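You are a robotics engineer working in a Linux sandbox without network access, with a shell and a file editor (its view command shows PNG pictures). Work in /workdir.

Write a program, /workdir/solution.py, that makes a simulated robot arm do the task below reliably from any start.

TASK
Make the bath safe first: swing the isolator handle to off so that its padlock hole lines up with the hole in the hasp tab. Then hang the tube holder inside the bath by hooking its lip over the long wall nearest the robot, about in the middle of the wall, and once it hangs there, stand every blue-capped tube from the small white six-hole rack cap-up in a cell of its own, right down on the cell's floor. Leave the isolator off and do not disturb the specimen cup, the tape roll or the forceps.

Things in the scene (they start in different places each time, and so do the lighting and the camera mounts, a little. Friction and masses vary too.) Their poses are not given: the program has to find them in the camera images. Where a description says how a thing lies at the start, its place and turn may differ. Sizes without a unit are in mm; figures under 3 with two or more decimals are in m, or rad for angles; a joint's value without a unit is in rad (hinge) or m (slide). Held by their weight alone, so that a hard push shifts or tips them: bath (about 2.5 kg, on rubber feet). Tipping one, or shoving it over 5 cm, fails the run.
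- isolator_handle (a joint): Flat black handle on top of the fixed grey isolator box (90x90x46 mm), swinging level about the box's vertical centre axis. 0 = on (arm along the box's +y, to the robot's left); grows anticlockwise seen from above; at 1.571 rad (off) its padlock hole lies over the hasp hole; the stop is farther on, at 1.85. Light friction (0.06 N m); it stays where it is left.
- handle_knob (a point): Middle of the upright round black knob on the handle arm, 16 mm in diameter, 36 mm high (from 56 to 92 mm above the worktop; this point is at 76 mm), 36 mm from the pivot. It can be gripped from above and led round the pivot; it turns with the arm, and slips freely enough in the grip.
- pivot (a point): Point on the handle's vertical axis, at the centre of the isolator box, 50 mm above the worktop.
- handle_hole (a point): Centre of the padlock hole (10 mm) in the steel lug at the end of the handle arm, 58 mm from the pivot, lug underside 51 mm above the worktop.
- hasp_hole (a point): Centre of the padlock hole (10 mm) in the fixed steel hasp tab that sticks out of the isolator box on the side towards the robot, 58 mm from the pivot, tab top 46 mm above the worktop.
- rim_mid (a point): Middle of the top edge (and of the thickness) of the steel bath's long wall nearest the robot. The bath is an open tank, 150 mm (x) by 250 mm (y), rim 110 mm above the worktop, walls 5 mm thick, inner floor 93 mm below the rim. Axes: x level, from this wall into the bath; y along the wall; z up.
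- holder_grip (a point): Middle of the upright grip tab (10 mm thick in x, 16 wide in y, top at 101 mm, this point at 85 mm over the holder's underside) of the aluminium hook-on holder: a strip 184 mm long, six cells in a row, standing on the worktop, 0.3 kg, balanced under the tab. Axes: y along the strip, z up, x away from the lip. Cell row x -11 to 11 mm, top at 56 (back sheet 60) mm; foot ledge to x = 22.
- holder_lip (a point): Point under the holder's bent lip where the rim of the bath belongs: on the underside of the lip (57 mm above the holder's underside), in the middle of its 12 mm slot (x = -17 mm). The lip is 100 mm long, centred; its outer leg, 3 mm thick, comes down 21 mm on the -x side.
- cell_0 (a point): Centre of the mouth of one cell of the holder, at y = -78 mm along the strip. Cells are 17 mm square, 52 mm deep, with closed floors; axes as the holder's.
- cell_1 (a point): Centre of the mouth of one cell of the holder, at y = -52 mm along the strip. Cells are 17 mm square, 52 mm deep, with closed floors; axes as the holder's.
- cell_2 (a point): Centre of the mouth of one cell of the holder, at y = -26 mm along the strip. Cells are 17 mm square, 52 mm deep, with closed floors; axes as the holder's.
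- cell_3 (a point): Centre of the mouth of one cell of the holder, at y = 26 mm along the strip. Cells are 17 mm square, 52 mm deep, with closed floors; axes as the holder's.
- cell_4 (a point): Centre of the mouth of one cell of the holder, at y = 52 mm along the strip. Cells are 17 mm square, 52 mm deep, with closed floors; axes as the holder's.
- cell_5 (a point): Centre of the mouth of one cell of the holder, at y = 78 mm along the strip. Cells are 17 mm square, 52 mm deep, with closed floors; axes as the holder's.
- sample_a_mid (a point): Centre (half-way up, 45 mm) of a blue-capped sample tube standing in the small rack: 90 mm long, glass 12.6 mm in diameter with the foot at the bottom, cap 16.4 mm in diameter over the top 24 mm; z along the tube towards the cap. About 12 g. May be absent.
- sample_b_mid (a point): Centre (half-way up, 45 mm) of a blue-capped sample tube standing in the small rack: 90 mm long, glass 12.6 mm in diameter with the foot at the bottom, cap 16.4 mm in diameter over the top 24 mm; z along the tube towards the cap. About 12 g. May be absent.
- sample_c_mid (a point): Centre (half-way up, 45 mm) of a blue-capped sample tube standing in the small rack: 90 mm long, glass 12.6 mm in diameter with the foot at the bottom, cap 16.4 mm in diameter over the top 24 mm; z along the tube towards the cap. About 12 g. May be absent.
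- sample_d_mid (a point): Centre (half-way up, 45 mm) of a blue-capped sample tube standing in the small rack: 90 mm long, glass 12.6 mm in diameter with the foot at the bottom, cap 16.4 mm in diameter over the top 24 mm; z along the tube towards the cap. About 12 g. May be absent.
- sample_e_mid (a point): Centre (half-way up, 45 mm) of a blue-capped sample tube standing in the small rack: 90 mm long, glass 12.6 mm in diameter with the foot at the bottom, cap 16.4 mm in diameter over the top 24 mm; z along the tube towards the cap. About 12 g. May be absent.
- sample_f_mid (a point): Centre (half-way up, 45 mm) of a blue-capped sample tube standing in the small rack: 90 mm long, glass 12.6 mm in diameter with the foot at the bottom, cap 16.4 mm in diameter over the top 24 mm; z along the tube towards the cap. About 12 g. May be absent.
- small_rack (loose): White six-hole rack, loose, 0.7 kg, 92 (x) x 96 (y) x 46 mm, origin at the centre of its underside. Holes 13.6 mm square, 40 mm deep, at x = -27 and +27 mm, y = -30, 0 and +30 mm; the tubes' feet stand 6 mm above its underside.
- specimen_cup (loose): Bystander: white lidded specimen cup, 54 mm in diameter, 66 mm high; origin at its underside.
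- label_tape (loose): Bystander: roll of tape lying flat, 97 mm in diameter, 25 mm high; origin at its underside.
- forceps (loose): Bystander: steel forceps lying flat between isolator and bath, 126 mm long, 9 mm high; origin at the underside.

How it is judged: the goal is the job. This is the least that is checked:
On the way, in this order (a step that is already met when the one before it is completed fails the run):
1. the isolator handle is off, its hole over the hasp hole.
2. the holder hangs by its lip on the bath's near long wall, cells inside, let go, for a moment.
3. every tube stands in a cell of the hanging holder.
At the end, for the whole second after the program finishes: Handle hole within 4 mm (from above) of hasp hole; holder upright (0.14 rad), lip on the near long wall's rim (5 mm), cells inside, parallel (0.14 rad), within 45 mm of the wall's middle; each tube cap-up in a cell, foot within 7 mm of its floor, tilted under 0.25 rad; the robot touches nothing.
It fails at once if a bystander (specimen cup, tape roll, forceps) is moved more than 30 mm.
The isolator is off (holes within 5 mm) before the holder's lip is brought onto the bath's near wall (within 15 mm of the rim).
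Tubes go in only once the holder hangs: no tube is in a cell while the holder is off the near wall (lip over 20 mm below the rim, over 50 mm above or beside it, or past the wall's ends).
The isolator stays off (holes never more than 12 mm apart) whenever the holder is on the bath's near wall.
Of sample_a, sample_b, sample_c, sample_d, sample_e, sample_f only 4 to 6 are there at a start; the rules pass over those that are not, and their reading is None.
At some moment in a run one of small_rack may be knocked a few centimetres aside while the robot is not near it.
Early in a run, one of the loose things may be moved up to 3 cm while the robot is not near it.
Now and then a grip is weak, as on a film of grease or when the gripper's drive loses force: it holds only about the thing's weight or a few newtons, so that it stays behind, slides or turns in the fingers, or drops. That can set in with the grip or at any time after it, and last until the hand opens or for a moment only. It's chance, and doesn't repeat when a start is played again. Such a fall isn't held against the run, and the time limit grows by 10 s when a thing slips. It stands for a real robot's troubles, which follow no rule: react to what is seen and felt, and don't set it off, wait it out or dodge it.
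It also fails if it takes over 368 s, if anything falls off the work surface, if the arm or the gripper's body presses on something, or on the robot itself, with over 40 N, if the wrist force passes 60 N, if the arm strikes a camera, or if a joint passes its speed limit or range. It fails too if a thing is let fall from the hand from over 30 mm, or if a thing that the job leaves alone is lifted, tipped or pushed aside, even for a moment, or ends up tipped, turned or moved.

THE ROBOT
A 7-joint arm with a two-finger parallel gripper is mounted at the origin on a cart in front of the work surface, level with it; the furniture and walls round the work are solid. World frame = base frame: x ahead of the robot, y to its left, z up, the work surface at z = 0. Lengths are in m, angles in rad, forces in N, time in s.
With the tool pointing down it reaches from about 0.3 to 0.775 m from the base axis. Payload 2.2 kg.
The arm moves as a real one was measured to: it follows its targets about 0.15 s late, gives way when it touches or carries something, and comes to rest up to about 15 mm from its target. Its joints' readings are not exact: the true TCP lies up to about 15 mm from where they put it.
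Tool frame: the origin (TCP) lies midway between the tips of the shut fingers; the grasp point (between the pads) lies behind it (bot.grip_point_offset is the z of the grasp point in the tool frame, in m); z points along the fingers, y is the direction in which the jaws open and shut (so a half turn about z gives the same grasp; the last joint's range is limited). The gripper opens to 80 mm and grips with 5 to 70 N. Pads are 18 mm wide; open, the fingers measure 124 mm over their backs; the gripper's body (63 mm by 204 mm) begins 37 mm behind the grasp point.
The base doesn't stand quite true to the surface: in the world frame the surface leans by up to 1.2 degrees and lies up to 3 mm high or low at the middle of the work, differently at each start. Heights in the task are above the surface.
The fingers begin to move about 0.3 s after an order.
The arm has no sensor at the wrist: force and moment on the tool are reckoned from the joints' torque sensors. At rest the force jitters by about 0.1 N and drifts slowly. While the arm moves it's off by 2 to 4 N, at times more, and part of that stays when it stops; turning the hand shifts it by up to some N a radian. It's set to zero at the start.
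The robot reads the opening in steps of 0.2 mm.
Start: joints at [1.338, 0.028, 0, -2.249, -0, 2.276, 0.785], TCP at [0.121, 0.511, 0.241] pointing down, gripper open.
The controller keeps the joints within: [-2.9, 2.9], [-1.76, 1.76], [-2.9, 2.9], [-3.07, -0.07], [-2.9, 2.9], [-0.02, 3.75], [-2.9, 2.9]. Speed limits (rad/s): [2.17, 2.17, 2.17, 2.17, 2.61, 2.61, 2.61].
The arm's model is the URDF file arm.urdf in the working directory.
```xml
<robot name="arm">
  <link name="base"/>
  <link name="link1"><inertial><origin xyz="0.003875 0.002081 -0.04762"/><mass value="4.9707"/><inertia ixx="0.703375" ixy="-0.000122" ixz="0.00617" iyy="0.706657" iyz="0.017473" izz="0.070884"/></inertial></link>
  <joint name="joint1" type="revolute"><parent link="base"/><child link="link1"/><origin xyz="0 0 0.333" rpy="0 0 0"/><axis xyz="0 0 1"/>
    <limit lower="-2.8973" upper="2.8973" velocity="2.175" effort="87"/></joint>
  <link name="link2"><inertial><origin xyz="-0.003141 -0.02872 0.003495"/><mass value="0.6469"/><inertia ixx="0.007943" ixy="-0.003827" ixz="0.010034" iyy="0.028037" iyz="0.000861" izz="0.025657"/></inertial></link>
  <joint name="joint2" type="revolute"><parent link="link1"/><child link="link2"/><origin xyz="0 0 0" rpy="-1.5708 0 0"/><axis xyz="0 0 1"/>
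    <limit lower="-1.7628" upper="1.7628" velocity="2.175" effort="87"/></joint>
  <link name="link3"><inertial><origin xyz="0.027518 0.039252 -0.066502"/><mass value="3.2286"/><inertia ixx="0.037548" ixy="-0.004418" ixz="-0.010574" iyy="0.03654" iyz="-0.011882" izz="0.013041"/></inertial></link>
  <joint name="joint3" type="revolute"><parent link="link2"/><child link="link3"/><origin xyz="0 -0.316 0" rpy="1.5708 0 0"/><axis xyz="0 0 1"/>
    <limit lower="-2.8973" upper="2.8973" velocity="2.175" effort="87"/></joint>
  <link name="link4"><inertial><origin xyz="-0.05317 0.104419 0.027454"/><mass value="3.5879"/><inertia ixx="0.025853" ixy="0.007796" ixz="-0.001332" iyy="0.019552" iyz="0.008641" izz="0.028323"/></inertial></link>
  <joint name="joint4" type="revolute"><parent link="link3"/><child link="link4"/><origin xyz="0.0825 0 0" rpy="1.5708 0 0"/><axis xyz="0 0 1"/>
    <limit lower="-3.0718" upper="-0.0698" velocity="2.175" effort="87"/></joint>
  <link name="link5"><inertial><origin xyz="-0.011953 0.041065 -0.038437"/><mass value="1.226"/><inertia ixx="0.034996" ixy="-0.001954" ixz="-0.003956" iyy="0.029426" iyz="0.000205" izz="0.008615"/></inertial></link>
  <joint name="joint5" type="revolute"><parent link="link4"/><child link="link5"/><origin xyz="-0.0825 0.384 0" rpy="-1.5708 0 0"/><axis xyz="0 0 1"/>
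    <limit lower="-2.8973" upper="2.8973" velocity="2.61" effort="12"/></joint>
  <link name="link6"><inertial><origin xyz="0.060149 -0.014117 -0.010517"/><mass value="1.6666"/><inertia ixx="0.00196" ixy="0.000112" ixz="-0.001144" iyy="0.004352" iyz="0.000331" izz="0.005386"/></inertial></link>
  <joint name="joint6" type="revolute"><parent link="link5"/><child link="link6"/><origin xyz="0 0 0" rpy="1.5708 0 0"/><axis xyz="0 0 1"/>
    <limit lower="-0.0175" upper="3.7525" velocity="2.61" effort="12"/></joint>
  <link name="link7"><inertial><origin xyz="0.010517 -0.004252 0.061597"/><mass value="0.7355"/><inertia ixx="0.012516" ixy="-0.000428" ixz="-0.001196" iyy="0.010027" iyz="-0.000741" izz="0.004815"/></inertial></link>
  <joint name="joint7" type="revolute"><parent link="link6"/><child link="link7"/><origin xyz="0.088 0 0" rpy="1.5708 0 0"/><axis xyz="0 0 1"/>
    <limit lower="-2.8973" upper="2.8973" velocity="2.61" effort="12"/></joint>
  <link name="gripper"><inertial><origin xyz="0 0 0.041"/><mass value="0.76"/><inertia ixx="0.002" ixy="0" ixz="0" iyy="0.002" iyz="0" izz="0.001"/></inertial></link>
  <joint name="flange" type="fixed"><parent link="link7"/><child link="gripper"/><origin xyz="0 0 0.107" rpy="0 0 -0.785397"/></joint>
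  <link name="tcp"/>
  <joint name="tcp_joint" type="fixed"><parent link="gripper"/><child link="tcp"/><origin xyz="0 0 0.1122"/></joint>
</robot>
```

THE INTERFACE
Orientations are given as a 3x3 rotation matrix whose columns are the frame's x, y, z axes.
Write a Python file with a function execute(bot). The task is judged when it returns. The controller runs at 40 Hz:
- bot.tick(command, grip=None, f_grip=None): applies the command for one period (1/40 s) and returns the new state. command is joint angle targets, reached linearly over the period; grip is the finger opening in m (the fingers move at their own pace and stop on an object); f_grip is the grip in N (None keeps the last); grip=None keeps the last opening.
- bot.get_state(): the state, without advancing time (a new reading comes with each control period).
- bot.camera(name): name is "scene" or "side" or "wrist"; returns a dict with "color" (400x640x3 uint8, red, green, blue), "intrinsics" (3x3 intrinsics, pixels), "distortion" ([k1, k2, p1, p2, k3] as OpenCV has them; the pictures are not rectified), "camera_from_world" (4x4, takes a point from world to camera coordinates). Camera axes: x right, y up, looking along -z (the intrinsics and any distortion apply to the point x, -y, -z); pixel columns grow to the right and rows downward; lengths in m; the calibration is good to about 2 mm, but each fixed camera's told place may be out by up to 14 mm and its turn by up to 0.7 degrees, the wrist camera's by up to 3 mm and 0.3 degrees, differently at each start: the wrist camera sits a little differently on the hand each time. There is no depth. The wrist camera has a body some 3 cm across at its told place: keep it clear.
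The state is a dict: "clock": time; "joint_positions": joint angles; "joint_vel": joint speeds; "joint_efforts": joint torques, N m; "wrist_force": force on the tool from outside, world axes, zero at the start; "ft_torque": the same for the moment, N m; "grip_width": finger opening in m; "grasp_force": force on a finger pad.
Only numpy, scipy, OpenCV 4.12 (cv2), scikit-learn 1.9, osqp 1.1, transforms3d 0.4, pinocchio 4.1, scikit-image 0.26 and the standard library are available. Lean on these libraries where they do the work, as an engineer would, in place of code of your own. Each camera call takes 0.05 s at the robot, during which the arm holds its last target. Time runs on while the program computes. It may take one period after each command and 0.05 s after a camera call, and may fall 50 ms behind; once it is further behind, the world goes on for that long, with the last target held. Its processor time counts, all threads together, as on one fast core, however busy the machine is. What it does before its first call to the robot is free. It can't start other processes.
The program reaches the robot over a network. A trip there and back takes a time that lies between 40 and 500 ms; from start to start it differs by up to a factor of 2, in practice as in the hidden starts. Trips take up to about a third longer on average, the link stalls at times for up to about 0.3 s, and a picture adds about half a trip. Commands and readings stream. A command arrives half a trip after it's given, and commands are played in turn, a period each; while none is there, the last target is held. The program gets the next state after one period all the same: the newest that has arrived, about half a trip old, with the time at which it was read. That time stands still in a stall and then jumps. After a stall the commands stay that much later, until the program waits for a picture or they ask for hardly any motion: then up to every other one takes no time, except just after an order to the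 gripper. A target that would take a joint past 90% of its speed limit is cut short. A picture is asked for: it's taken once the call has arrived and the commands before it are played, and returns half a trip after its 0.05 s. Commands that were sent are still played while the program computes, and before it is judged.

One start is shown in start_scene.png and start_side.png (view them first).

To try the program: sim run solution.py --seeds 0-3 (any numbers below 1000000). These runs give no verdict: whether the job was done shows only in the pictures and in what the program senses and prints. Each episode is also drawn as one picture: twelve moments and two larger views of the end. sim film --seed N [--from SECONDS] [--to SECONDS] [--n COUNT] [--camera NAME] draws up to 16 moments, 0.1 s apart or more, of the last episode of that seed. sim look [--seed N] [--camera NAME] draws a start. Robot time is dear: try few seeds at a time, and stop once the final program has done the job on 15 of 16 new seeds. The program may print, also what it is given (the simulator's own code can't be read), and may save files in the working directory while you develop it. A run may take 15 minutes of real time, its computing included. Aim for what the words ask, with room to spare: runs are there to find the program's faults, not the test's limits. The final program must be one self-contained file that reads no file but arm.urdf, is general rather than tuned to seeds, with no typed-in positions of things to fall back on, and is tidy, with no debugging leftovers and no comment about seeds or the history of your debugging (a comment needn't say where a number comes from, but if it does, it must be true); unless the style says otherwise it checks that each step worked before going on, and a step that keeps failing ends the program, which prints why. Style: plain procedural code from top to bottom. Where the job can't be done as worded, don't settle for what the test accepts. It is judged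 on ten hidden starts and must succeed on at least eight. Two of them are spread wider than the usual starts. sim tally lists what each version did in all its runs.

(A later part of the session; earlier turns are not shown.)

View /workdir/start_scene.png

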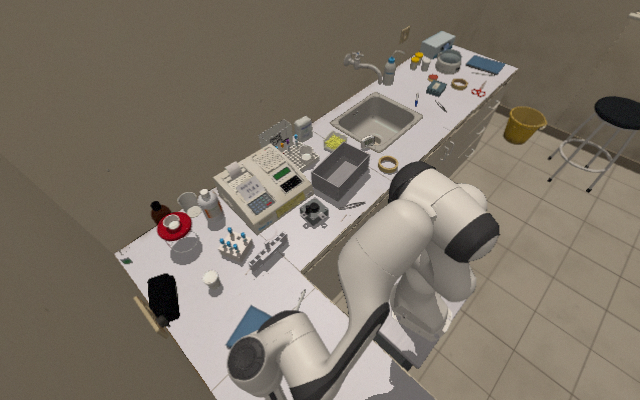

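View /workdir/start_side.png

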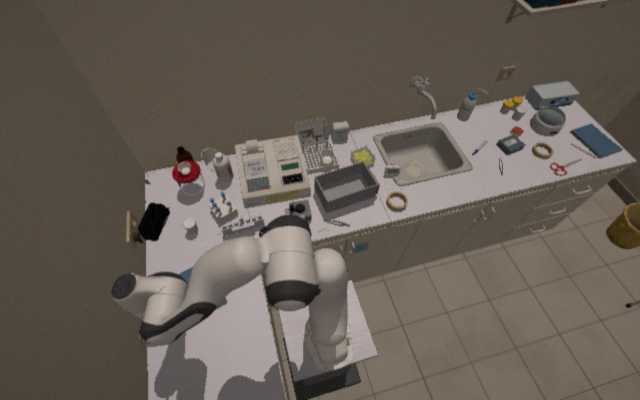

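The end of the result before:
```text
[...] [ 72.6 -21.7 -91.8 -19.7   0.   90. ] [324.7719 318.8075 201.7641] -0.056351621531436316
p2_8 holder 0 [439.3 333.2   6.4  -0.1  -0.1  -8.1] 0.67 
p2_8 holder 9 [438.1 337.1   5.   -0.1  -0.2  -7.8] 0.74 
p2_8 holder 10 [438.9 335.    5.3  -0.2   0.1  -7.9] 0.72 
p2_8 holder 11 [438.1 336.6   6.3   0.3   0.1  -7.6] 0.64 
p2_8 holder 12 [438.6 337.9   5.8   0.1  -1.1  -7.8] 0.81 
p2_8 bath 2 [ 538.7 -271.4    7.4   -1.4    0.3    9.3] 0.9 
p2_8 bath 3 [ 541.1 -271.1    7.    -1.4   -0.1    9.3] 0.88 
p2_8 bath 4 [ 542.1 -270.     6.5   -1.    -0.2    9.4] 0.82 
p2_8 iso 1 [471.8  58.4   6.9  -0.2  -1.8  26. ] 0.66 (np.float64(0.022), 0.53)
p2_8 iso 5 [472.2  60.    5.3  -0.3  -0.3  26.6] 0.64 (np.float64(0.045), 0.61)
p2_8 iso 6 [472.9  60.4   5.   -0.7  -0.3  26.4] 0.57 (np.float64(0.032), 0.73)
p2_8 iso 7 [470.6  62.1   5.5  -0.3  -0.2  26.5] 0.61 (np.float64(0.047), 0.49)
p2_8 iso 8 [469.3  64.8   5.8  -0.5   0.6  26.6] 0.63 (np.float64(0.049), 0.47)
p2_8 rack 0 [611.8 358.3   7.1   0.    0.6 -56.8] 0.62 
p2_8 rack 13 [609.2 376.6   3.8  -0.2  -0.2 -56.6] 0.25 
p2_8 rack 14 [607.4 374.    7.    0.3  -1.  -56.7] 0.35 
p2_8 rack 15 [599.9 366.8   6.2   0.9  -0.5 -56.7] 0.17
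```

```bash
cd /workdir; cat > dev/ba2.py <<'E'
import sys,time; sys.path.insert(0,'dev')
from kin import *
from shapes import *
cv2.setNumThreads(1)
obs,seeds=pickle.load(open('/tmp/obs.pkl','rb'))
def show(T): return np.r_[T[:3,3]*1e3,Rotation.from_matrix(T[:3,:3]).as_euler('xyz',degrees=True)].round(1)
p=dict(P0);mk=dict(holder=holder,bath=bath,iso=iso,rack=rack,handle=handle);pre=dict(holder='h_',bath='b_',iso='i_',rack='r_',handle='a_')
obs=[o for o in obs if not(o['name']=='rack' and o['si']>0 and (o['i']==0 or o['si']==2)) and not (o['name'] in('iso','handle') and o['si']==0 and o['i']==2)]
keys=[k for k in p if k[0]!='c']
# params: shapes | per seed: dq7 mount6 f k | per object 6 | per view 6
idx={};n=len(keys);sig=[1.5e0]*n
def add(k,s):
    global n
    if k not in idx: idx[k]=np.arange(n,n+len(s));n+=len(s);sig.extend(s)
base={}
for o in obs:
    add(('q',o['si']),[.01]*7);add(('m',o['si']),[.002]*3+[.003]*3);add(('f',o['si']),[.004,1.,1.])
    if o['name']=='handle': add(('a',o['si']),[.3]);base.setdefault(('a',o['si']),yaw_of(inv(o['iso']['T'])@o['T']))
    else: add((o['name'],o['si']),[.05]*3+[.1]*3);base.setdefault((o['name'],o['si']),o['T'])
    add(('v',o['si'],o['i']),[.0007]*3+[.002]*3)
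sig=np.array(sig);x=np.zeros(n)
def state(o,x):
    si=o['si'];v=dict(o['v'])
    v['camera']=nudged(nudged(fk(v['q']+x[idx['q',si]])@seeds[si]['mount'],x[idx['m',si]]),x[idx['v',si,o['i']]])
    K=v['K'].copy();f=x[idx['f',si]];K[0,0]*=1+f[0];K[1,1]*=1+f[0];K[:2,2]+=f[1:];v['K']=K
    nm='iso' if o['name']=='handle' else o['name'];T=nudged(base[nm,si],x[idx[nm,si]])
    if o['name']=='handle':T=T@frame(yaw=base['a',si]+x[idx['a',si]][0])
    return v,T
def pts(S):return np.vstack([s['points'] for s in S])
for it in range(12):
    p={k:P0[k]+(x[keys.index(k)] if k in keys else 0) for k in P0};S={k:mk[k](p) for k in mk};dS={}
    for nm in mk:
        for k in keys:
            if k.startswith(pre[nm]):
                a=pts(mk[nm]({**p,k:p[k]+1e-6}));b=pts(S[nm])
                if a.shape==b.shape:dS[k]=(a-b)/1e-6
    H=np.diag(1/sig**2);g=-x/sig**2;sc=[]
    for o in obs:
        v,T=state(o,x);nm=o['name'];oth=[(FINGERS,v['camera']@inv(seeds[0]['mount']))]
        vv,TT=(o['v'],o['T']) if it<2 else (v,T)
        if nm=='iso':oth.append((S['handle'],TT@frame(yaw=base['a',o['si']]+x[idx['a',o['si']]][0])))
        if nm=='handle':oth.append((S['iso'],TT@frame(yaw=-base['a',o['si']]-x[idx['a',o['si']]][0])))
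        if it<2: oth[0]=(FINGERS,vv['tool'])
        e=visible_edges(vv,S[nm],TT,oth);reach=3 if it<7 else 2
        px,nr,off,st=edge_offsets(vv,vv['image'],TT,e,reach);w=st/(1+(off/(.3*reach))**2)**2
        o['v']['dbg_'+nm]=(px,nr,off,st,off*0,e,None);sc.append(np.mean(st*(abs(off)<.8)))
        p0=project(v,apply(T,e[0]));r=off+((px-p0)*nr).sum(1)
        from scipy.spatial import cKDTree
        ii=cKDTree(pts(S[nm])).query(e[0])[1];J=np.zeros((len(r),n));si=o['si']
        cols=np.r_[idx['q',si],idx['m',si],idx['f',si],idx['v',si,o['i']],idx['iso' if nm=='handle' else nm,si],idx['a',si] if nm=='handle' else []].astype(int)
        for c in cols:
            y=x.copy();y[c]+=1e-6;v2,T2=state(o,y);J[:,c]=((project(v2,apply(T2,e[0]))-p0)*nr).sum(1)/1e-6
        for k in dS:
            if k.startswith(pre[nm]):J[:,keys.index(k)]=((project(v,apply(T,e[0]+dS[k][ii]*1e-3))-p0)*nr).sum(1)/1e-3
        H+=(J.T*w)@J;g+=(J.T*w)@r
    x+=np.linalg.solve(H,g);print(it,np.mean(sc))
sd=np.sqrt(np.diag(inv(H)))
print({k:(round(float(P0[k]+x[i]),2),round(float(sd[i]),2)) for i,k in enumerate(keys)})
for k in idx:
    if k[0] in 'qmf':print(k,(x[idx[k]]*1e3).round(1),(sd[idx[k]]*1e3).round(1))
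    elif k[0]=='v':print(k,(x[idx[k]]*1e3).round(1))
    elif k[0]!='a':print(k,show(nudged(base[k],x[idx[k]])))
ims=[]
for o in obs:
    if (o['name'],o['si'],o['i']) in [('iso',2,6),('handle',2,6),('iso',1,7),('handle',1,7),('holder',2,11),('holder',2,12),('holder',1,9),('rack',1,15),('iso',2,8),('handle',2,8)]:
        o['v']['dbg']=o['v']['dbg_'+o['name']];ims.append(draw(o['v'],pad=12,gain=1.7))
sheet(ims,'/tmp/a.png')
pickle.dump((x,idx),open('/tmp/ba.pkl','wb'))
E
python3 dev/ba2.py
```

View /tmp/a.png

```text
0 0.69442505
1 0.7404549
2 0.77264696
3 0.7761917
4 0.7794289
5 0.78140056
6 0.78404945
7 0.7895409
8 0.7863346
9 0.7841248
10 0.7872602
11 0.78601974
{'h_end': (91.43, 0.12), 'h_div': (91.86, 0.1), 'h_out': (10.66, 0.03), 'h_in': (8.77, 0.03), 'h_ledge': (21.59, 0.08), 'h_ledgez': (5.79, 0.32), 'h_ledgey': (91.5, 0.25), 'h_lipx': (-25.78, 0.05), 'h_lipz': (60.11, 0.19), 'h_lipy': (49.73, 0.09), 'h_leg': (35.99, 0.86), 'h_tabx': (4.61, 0.05), 'h_taby': (7.54, 0.08), 'h_tabz': (100.52, 0.26), 'h_cell': (8.74, 0.03), 'h_back': (60.36, 0.17), 'b_hx': (75.15, 0.3), 'b_hy': (125.35, 0.49), 'b_w': (4.64, 0.05), 'b_floor': (17.97, 0.39), 'b_bot': (9.19, 0.74), 'i_half': (44.81, 0.05), 'i_top': (43.6, 0.19), 'i_sxy': (36.05, 0.03), 'i_sr': (3.73, 0.02), 'i_sz': (47.87, 0.15), 'i_r1': (23.78, 0.06), 'i_z1': (50.21, 0.31), 'i_r2': (18.25, 0.49), 'i_z2': (62.59, 0.92), 'i_hl': (69.16, 0.1), 'i_hw': (12.13, 0.06), 'i_hin': (40.56, 0.28), 'i_hr': (4.9, 0.05), 'a_w': (7.82, 0.08), 'a_l': (49.82, 0.15), 'a_z': (57.19, 0.66), 'a_kr': (7.84, 0.08), 'a_kz': (90.73, 0.46), 'a_lw': (12.1, 0.06), 'a_l0': (45.96, 0.17), 'a_l1': (70.12, 0.1), 'a_lz': (56.23, 0.28), 'a_hr': (4.95, 0.04), 'r_hx': (45.97, 0.11), 'r_hy': (48.0, 0.11), 'r_h': (7.31, 0.06)}
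('q', 0) [ 0.5  7.2  3.7 -3.2 14.6 -1.4 16.3] [9.6 6.3 4.4 4.1 4.2 3.9 5.3]
('m', 0) [-1.3 -1.8 -0.4  1.4  2.6  2.6] [0.5 0.6 1.5 1.7 1.8 2.8]
('f', 0) [  0.4 257.3  85.8] [  2.4 501.6 517.5]
('holder', 0) [494.1 190.2   6.2   0.6   0.2  10.3]
('v', 0, 0) [-0.   0.1 -0.1  0.7 -0.2  0. ]
('v', 0, 1) [-0.1 -0.1  0.   0.7 -0.  -0.6]
('v', 0, 6) [ 0.  -0.1  0.2 -1.4  0.1  0.7]
('v', 0, 7) [-0.  -0.  -0.1 -0.4  0.1  0.3]
('bath', 0) [ 581.1 -274.1    0.2    0.5    0.1  -13.8]
('v', 0, 2) [ 0.2 -0.1 -0.1  0.2  0.6 -0.1]
('v', 0, 3) [-0.1 -0.2  0.   0.5 -0.1  0.1]
('iso', 0) [469.2  12.9   3.7   0.6  -0.1   9.9]
('v', 0, 4) [ 0.   0.  -0.1  1.   0.5 -0. ]
('v', 0, 5) [-0.2 -0.2 -0.  -0.1  0.1  0.7]
('rack', 0) [580.  373.5   9.2   0.6  -0.4  39.2]
('v', 0, 8) [-0.1  0.2  0.1 -0.1  0.1 -0.1]
('v', 0, 9) [ 0.1  0.1  0.  -0.2  0.   0.2]
('q', 1) [ 0.2  2.3 -0.2 -6.6 14.2  2.2 13.1] [9.6 8.6 5.5 4.4 2.3 1.8 4.9]
('m', 1) [-0.8 -2.1 -1.5  0.8 -2.8  0.3] [0.5 0.5 1.2 1.6 1.7 2.8]
('f', 1) [  -0.1 -116.2  169.9] [  2.  485.1 474.5]
('holder', 1) [405.9 279.4  -4.6  -0.3  -0.8   4.6]
('v', 1, 0) [-0.2  0.2  0.2 -0.2 -0.2  0.3]
('v', 1, 9) [ 0.1 -0.2 -0.3 -0.7 -0.1  0.4]
('v', 1, 10) [-0.2  0.1 -0.1 -0.  -0.3 -0.2]
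('v', 1, 11) [ 0.1 -0.  -0.  -0.  -0.1  0. ]
('v', 1, 12) [-0.1  0.   0.2  0.1  1.1 -0.5]
('bath', 1) [ 528.9 -258.2   -0.2   -0.6   -0.9  -13.6]
('v', 1, 2) [-0.   0.  -0.4  0.7 -0.7  0.3]
('v', 1, 3) [-0.1 -0.   0.1 -0.6 -0.1  0.1]
('v', 1, 4) [ 0.2 -0.   0.2  0.  -0.8 -0.5]
('iso', 1) [461.7  36.2  -2.9  -0.7  -0.7   8.1]
('v', 1, 1) [ 0.   0.1  0.5 -0.4  0.1  0.2]
('v', 1, 5) [-0.1 -0.  -0.2 -0.4 -0.5  0.2]
('v', 1, 6) [-0.2 -0.  -0.1  1.   0.3 -0.8]
('v', 1, 7) [ 0.1 -0.2 -0.1 -0.2  0.2  0.4]
('v', 1, 8) [ 0.2 -0.1 -0.2  0.9  0.4  0.1]
('rack', 1) [562.8 377.7  -2.5   0.6  -0.4 -89.4]
('v', 1, 13) [-0.1 -0.2 -0.2 -0.1 -0.6 -0.1]
('v', 1, 14) [ 0.   0.2  0.2  0.5 -0.1 -0.1]
('v', 1, 15) [ 0.1  0.  -0.  -0.2  0.1  0.3]
('q', 2) [ 0.3 -0.1 -1.4 -4.  13.3  1.7 13. ] [9.7 9.4 6.2 5.  3.7 2.6 5.5]
('m', 2) [ 0.8 -1.2 -0.6  1.4 -0.7  0.8] [0.5 0.5 1.3 1.6 1.8 2.8]
('f', 2) [   0.8  207.3 -321.6] [  2.1 495.8 484.1]
('holder', 2) [437.2 336.9   4.1  -0.1  -0.   -9.2]
('v', 2, 0) [-0.1 -0.  -0.2  0.2 -0.3 -0.2]
('v', 2, 9) [ 0.1  0.   0.2 -1.2 -0.1  0.9]
('v', 2, 10) [-0.2  0.  -0.1 -0.1  0.8 -0.2]
('v', 2, 11) [-0.   0.  -0.   0.   0.8  0.4]
('v', 2, 12) [ 0.3  0.1  0.2 -0.  -0.7 -0.1]
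('bath', 2) [ 541.2 -267.8    4.8   -0.6   -0.1    8. ]
('v', 2, 2) [ 0.1 -0.1 -0.2  0.6 -0.4 -0.2]
('v', 2, 3) [-0.1 -0.1  0.  -0.7 -0.8  0. ]
('v', 2, 4) [-0.   0.   0.2  0.4  0.  -0.1]
('iso', 2) [470.2  62.3   3.8  -0.3  -0.1  24.9]
('v', 2, 1) [-0.   0.   0.4  0.1  0.1  0.2]
('v', 2, 5) [-0.1 -0.1 -0.2 -0.3 -0.2 -0.4]
('v', 2, 6) [-0.   0.1 -0.1  0.8 -0.  -0.5]
('v', 2, 7) [-0.  -0.1 -0.1 -0.1 -0.2  0.1]
('v', 2, 8) [ 0.2  0.  -0.1  0.8  0.6  0.4]
```

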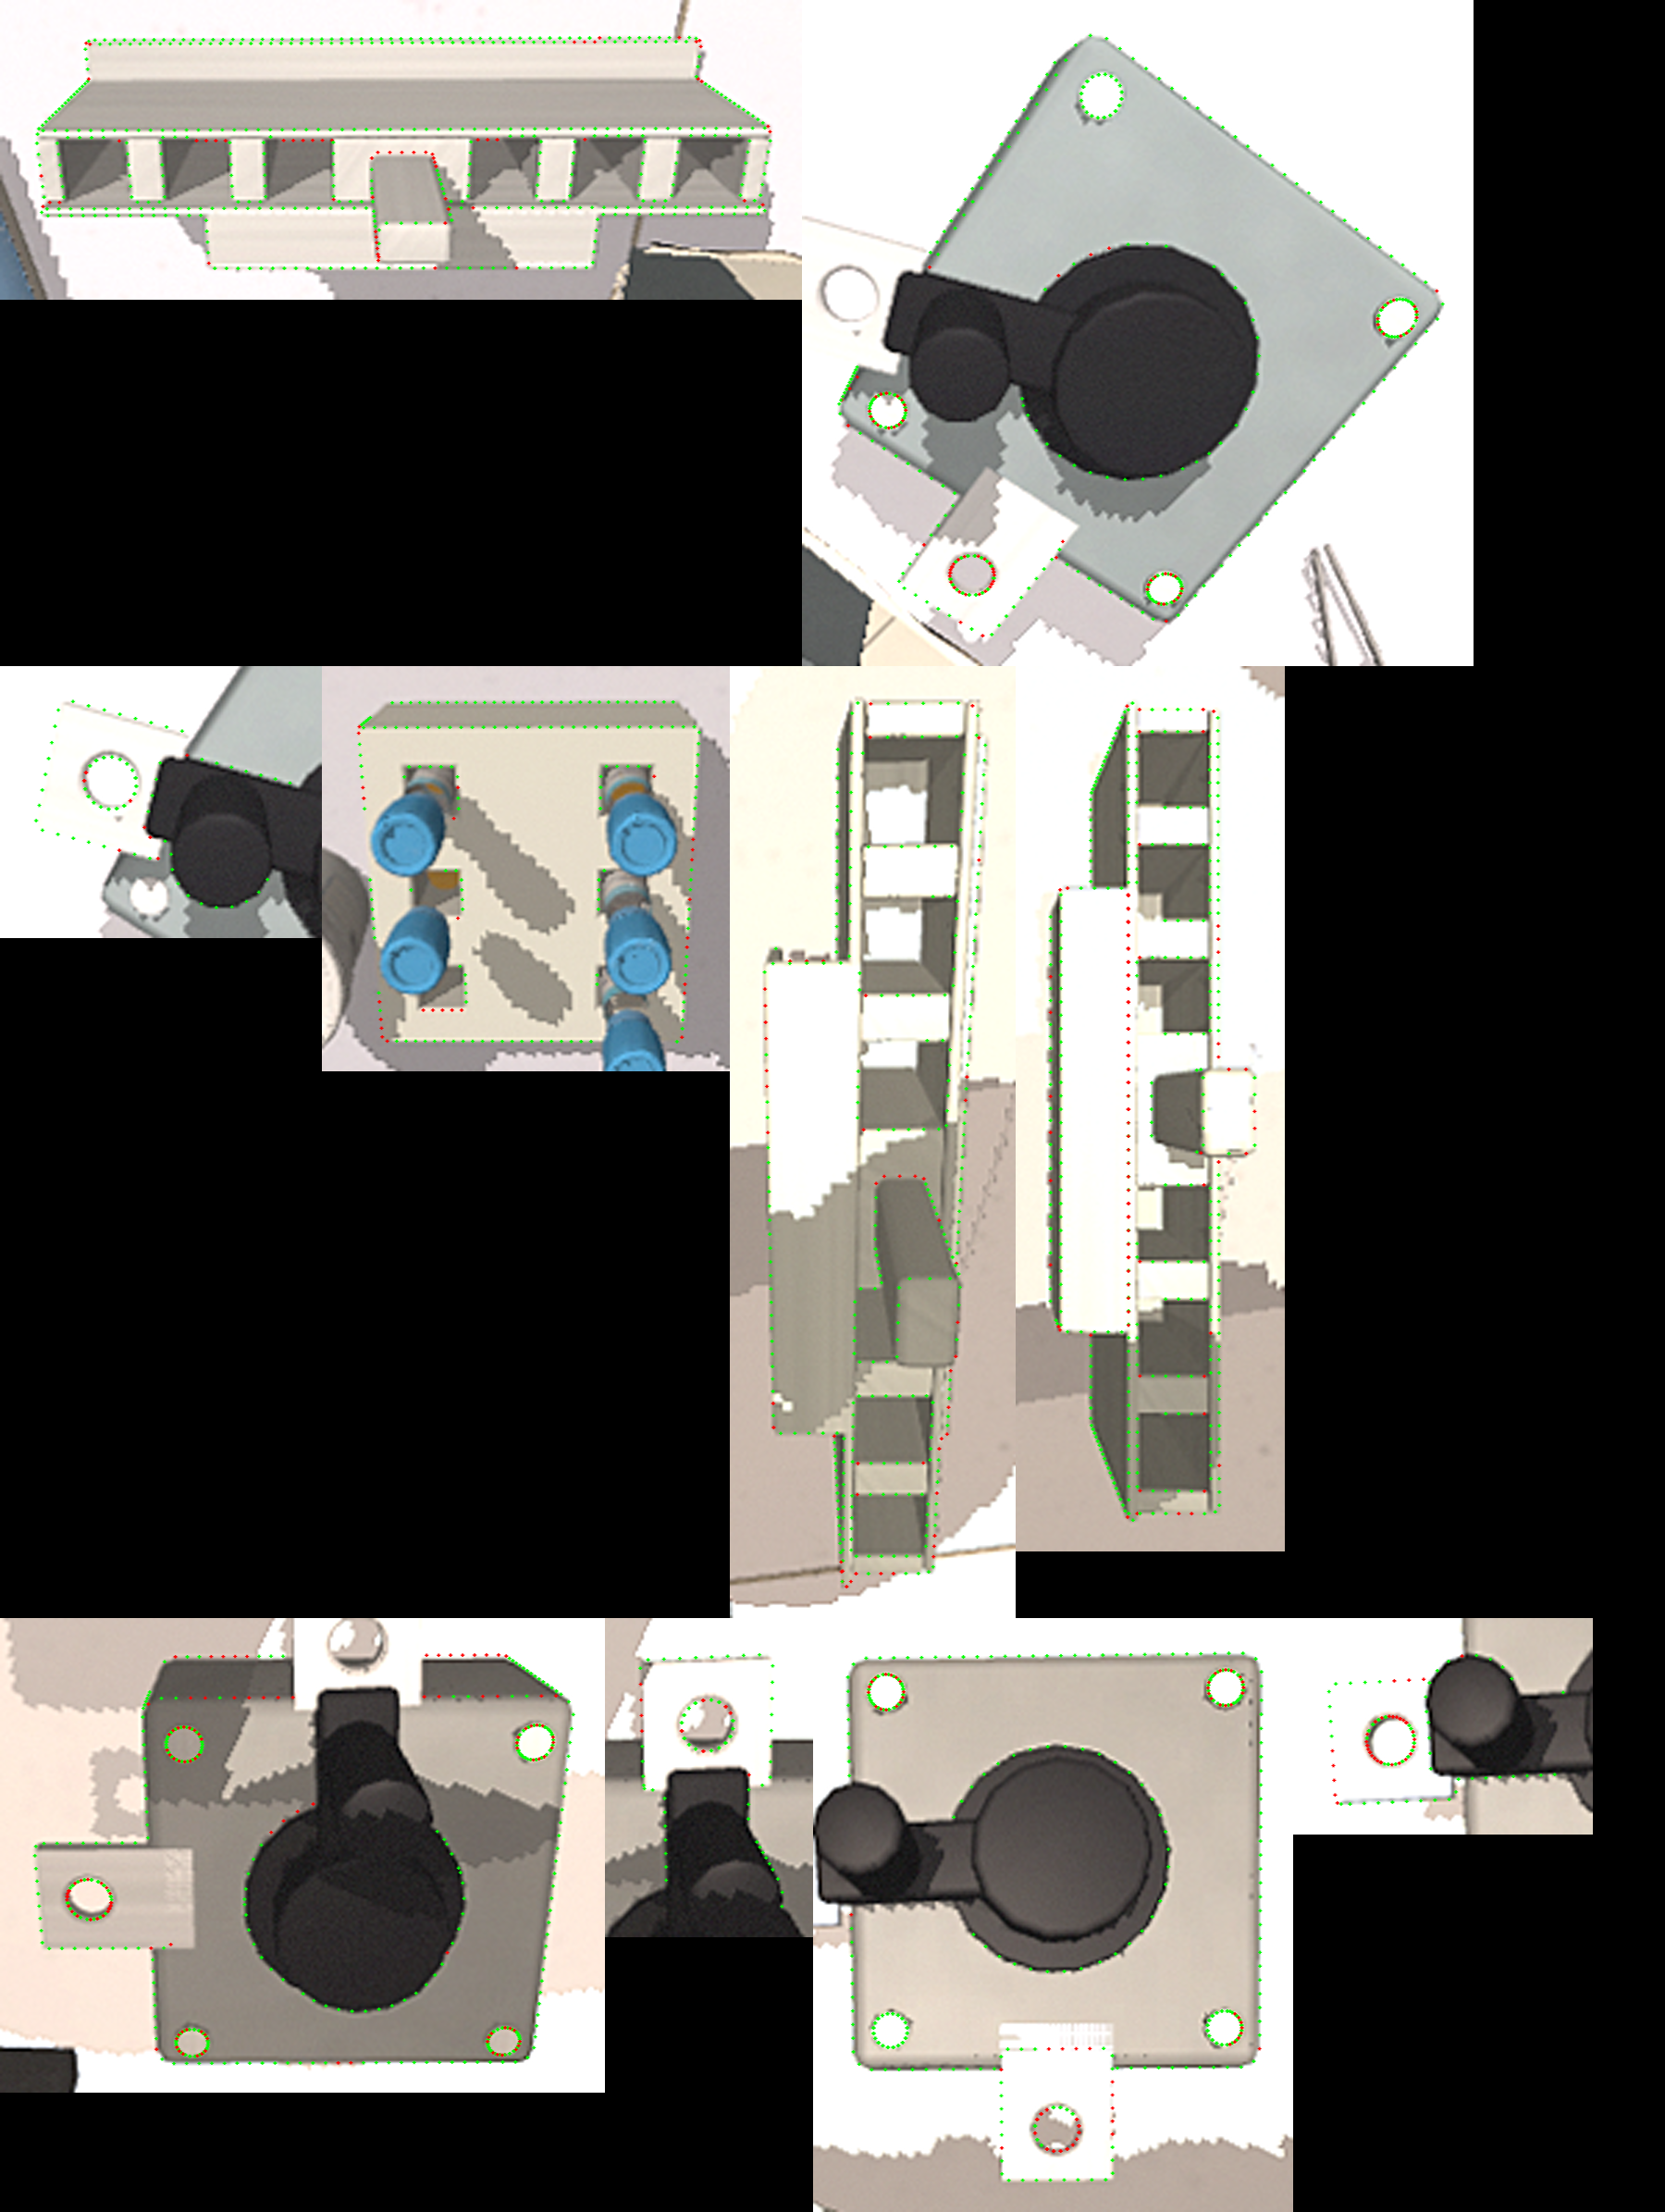

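```bash
cd /workdir; cat > /tmp/t.py <<'E'
import sys; sys.path.insert(0,'dev')
from kin import *
from vis import *
x,idx=pickle.load(open('/tmp/ba.pkl','rb'));obs,seeds=pickle.load(open('/tmp/obs.pkl','rb'))
V=[]
for si,f in ((1,'p2_11'),(2,'p2_8')):
  log,pics=pickle.load(open(f'data/{f}.pkl','rb'));W=[]
  for i in (1,2,3,5,6,14,15,16):
    p=pics[i];W.append(make_view(p,nudged(fk(p['s']['joint_positions']+x[idx['q',si]])@seeds[si]['mount'],x[idx['m',si]])))
  V.append(W)
S=cv2.SIFT_create(contrastThreshold=.01);P=[]
for W in V:
  F=[S.detectAndCompute(cv2.resize(v['image'].mean(2),None,fx=2,fy=2,interpolation=cv2.INTER_CUBIC).clip(0,255).astype(np.uint8),None) for v in W]
  for a in range(len(W)):
    for b in range(a):
        if np.linalg.norm(W[a]['camera'][:3,3]-W[b]['camera'][:3,3])<.07:continue
        m=[u for u,w in cv2.BFMatcher().knnMatch(F[a][1],F[b][1],k=2) if u.distance<.75*w.distance]
        pa=np.array([F[a][0][u.queryIdx].pt for u in m])/2-.25;pb=np.array([F[b][0][u.trainIdx].pt for u in m])/2-.25
        X=cv2.triangulatePoints(W[a]['K']@inv(W[a]['camera'])[:3],W[b]['K']@inv(W[b]['camera'])[:3],pa.T,pb.T);X=(X[:3]/X[3]).T
        P+=list(X[np.linalg.norm(project(W[a],X)-pa,axis=1)<.6])
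P=np.array(P);P=P[(P[:,2]>.055)&(P[:,2]<.28)&(P[:,0]>.55)]
im=np.full((700,1500,3),255,np.uint8);seen=set()
for p in P[np.argsort(-P[:,2])]:
    k=(int(p[0]/.012),int(p[1]/.022))
    if k in seen:continue
    seen.add(k);cv2.putText(im,'%d'%(p[2]*1e3),(int((.65-p[1])*1300),int((1.0-p[0])*1300)),0,.4,(0,0,255) if p[2]>.11 else (0,0,0))
for y in np.arange(-.5,.7,.1):cv2.putText(im,'|%.1f'%y,(int((.65-y)*1300),690),0,.5,(255,0,0))
for X in np.arange(.5,1,.05):cv2.putText(im,'_%.2f'%X,(0,int((1-X)*1300)),0,.5,(255,0,0))
cv2.imwrite('/tmp/a.png',np.vstack([im,cv2.resize(np.hstack([V[0][5]['image'],V[0][6]['image']])[...,::-1]*1.6,(1500,469)).clip(0,255).astype(np.uint8)]))
pickle.dump(V,open('/tmp/V.pkl','wb'))
E
python3 /tmp/t.py
```

View /tmp/a.png

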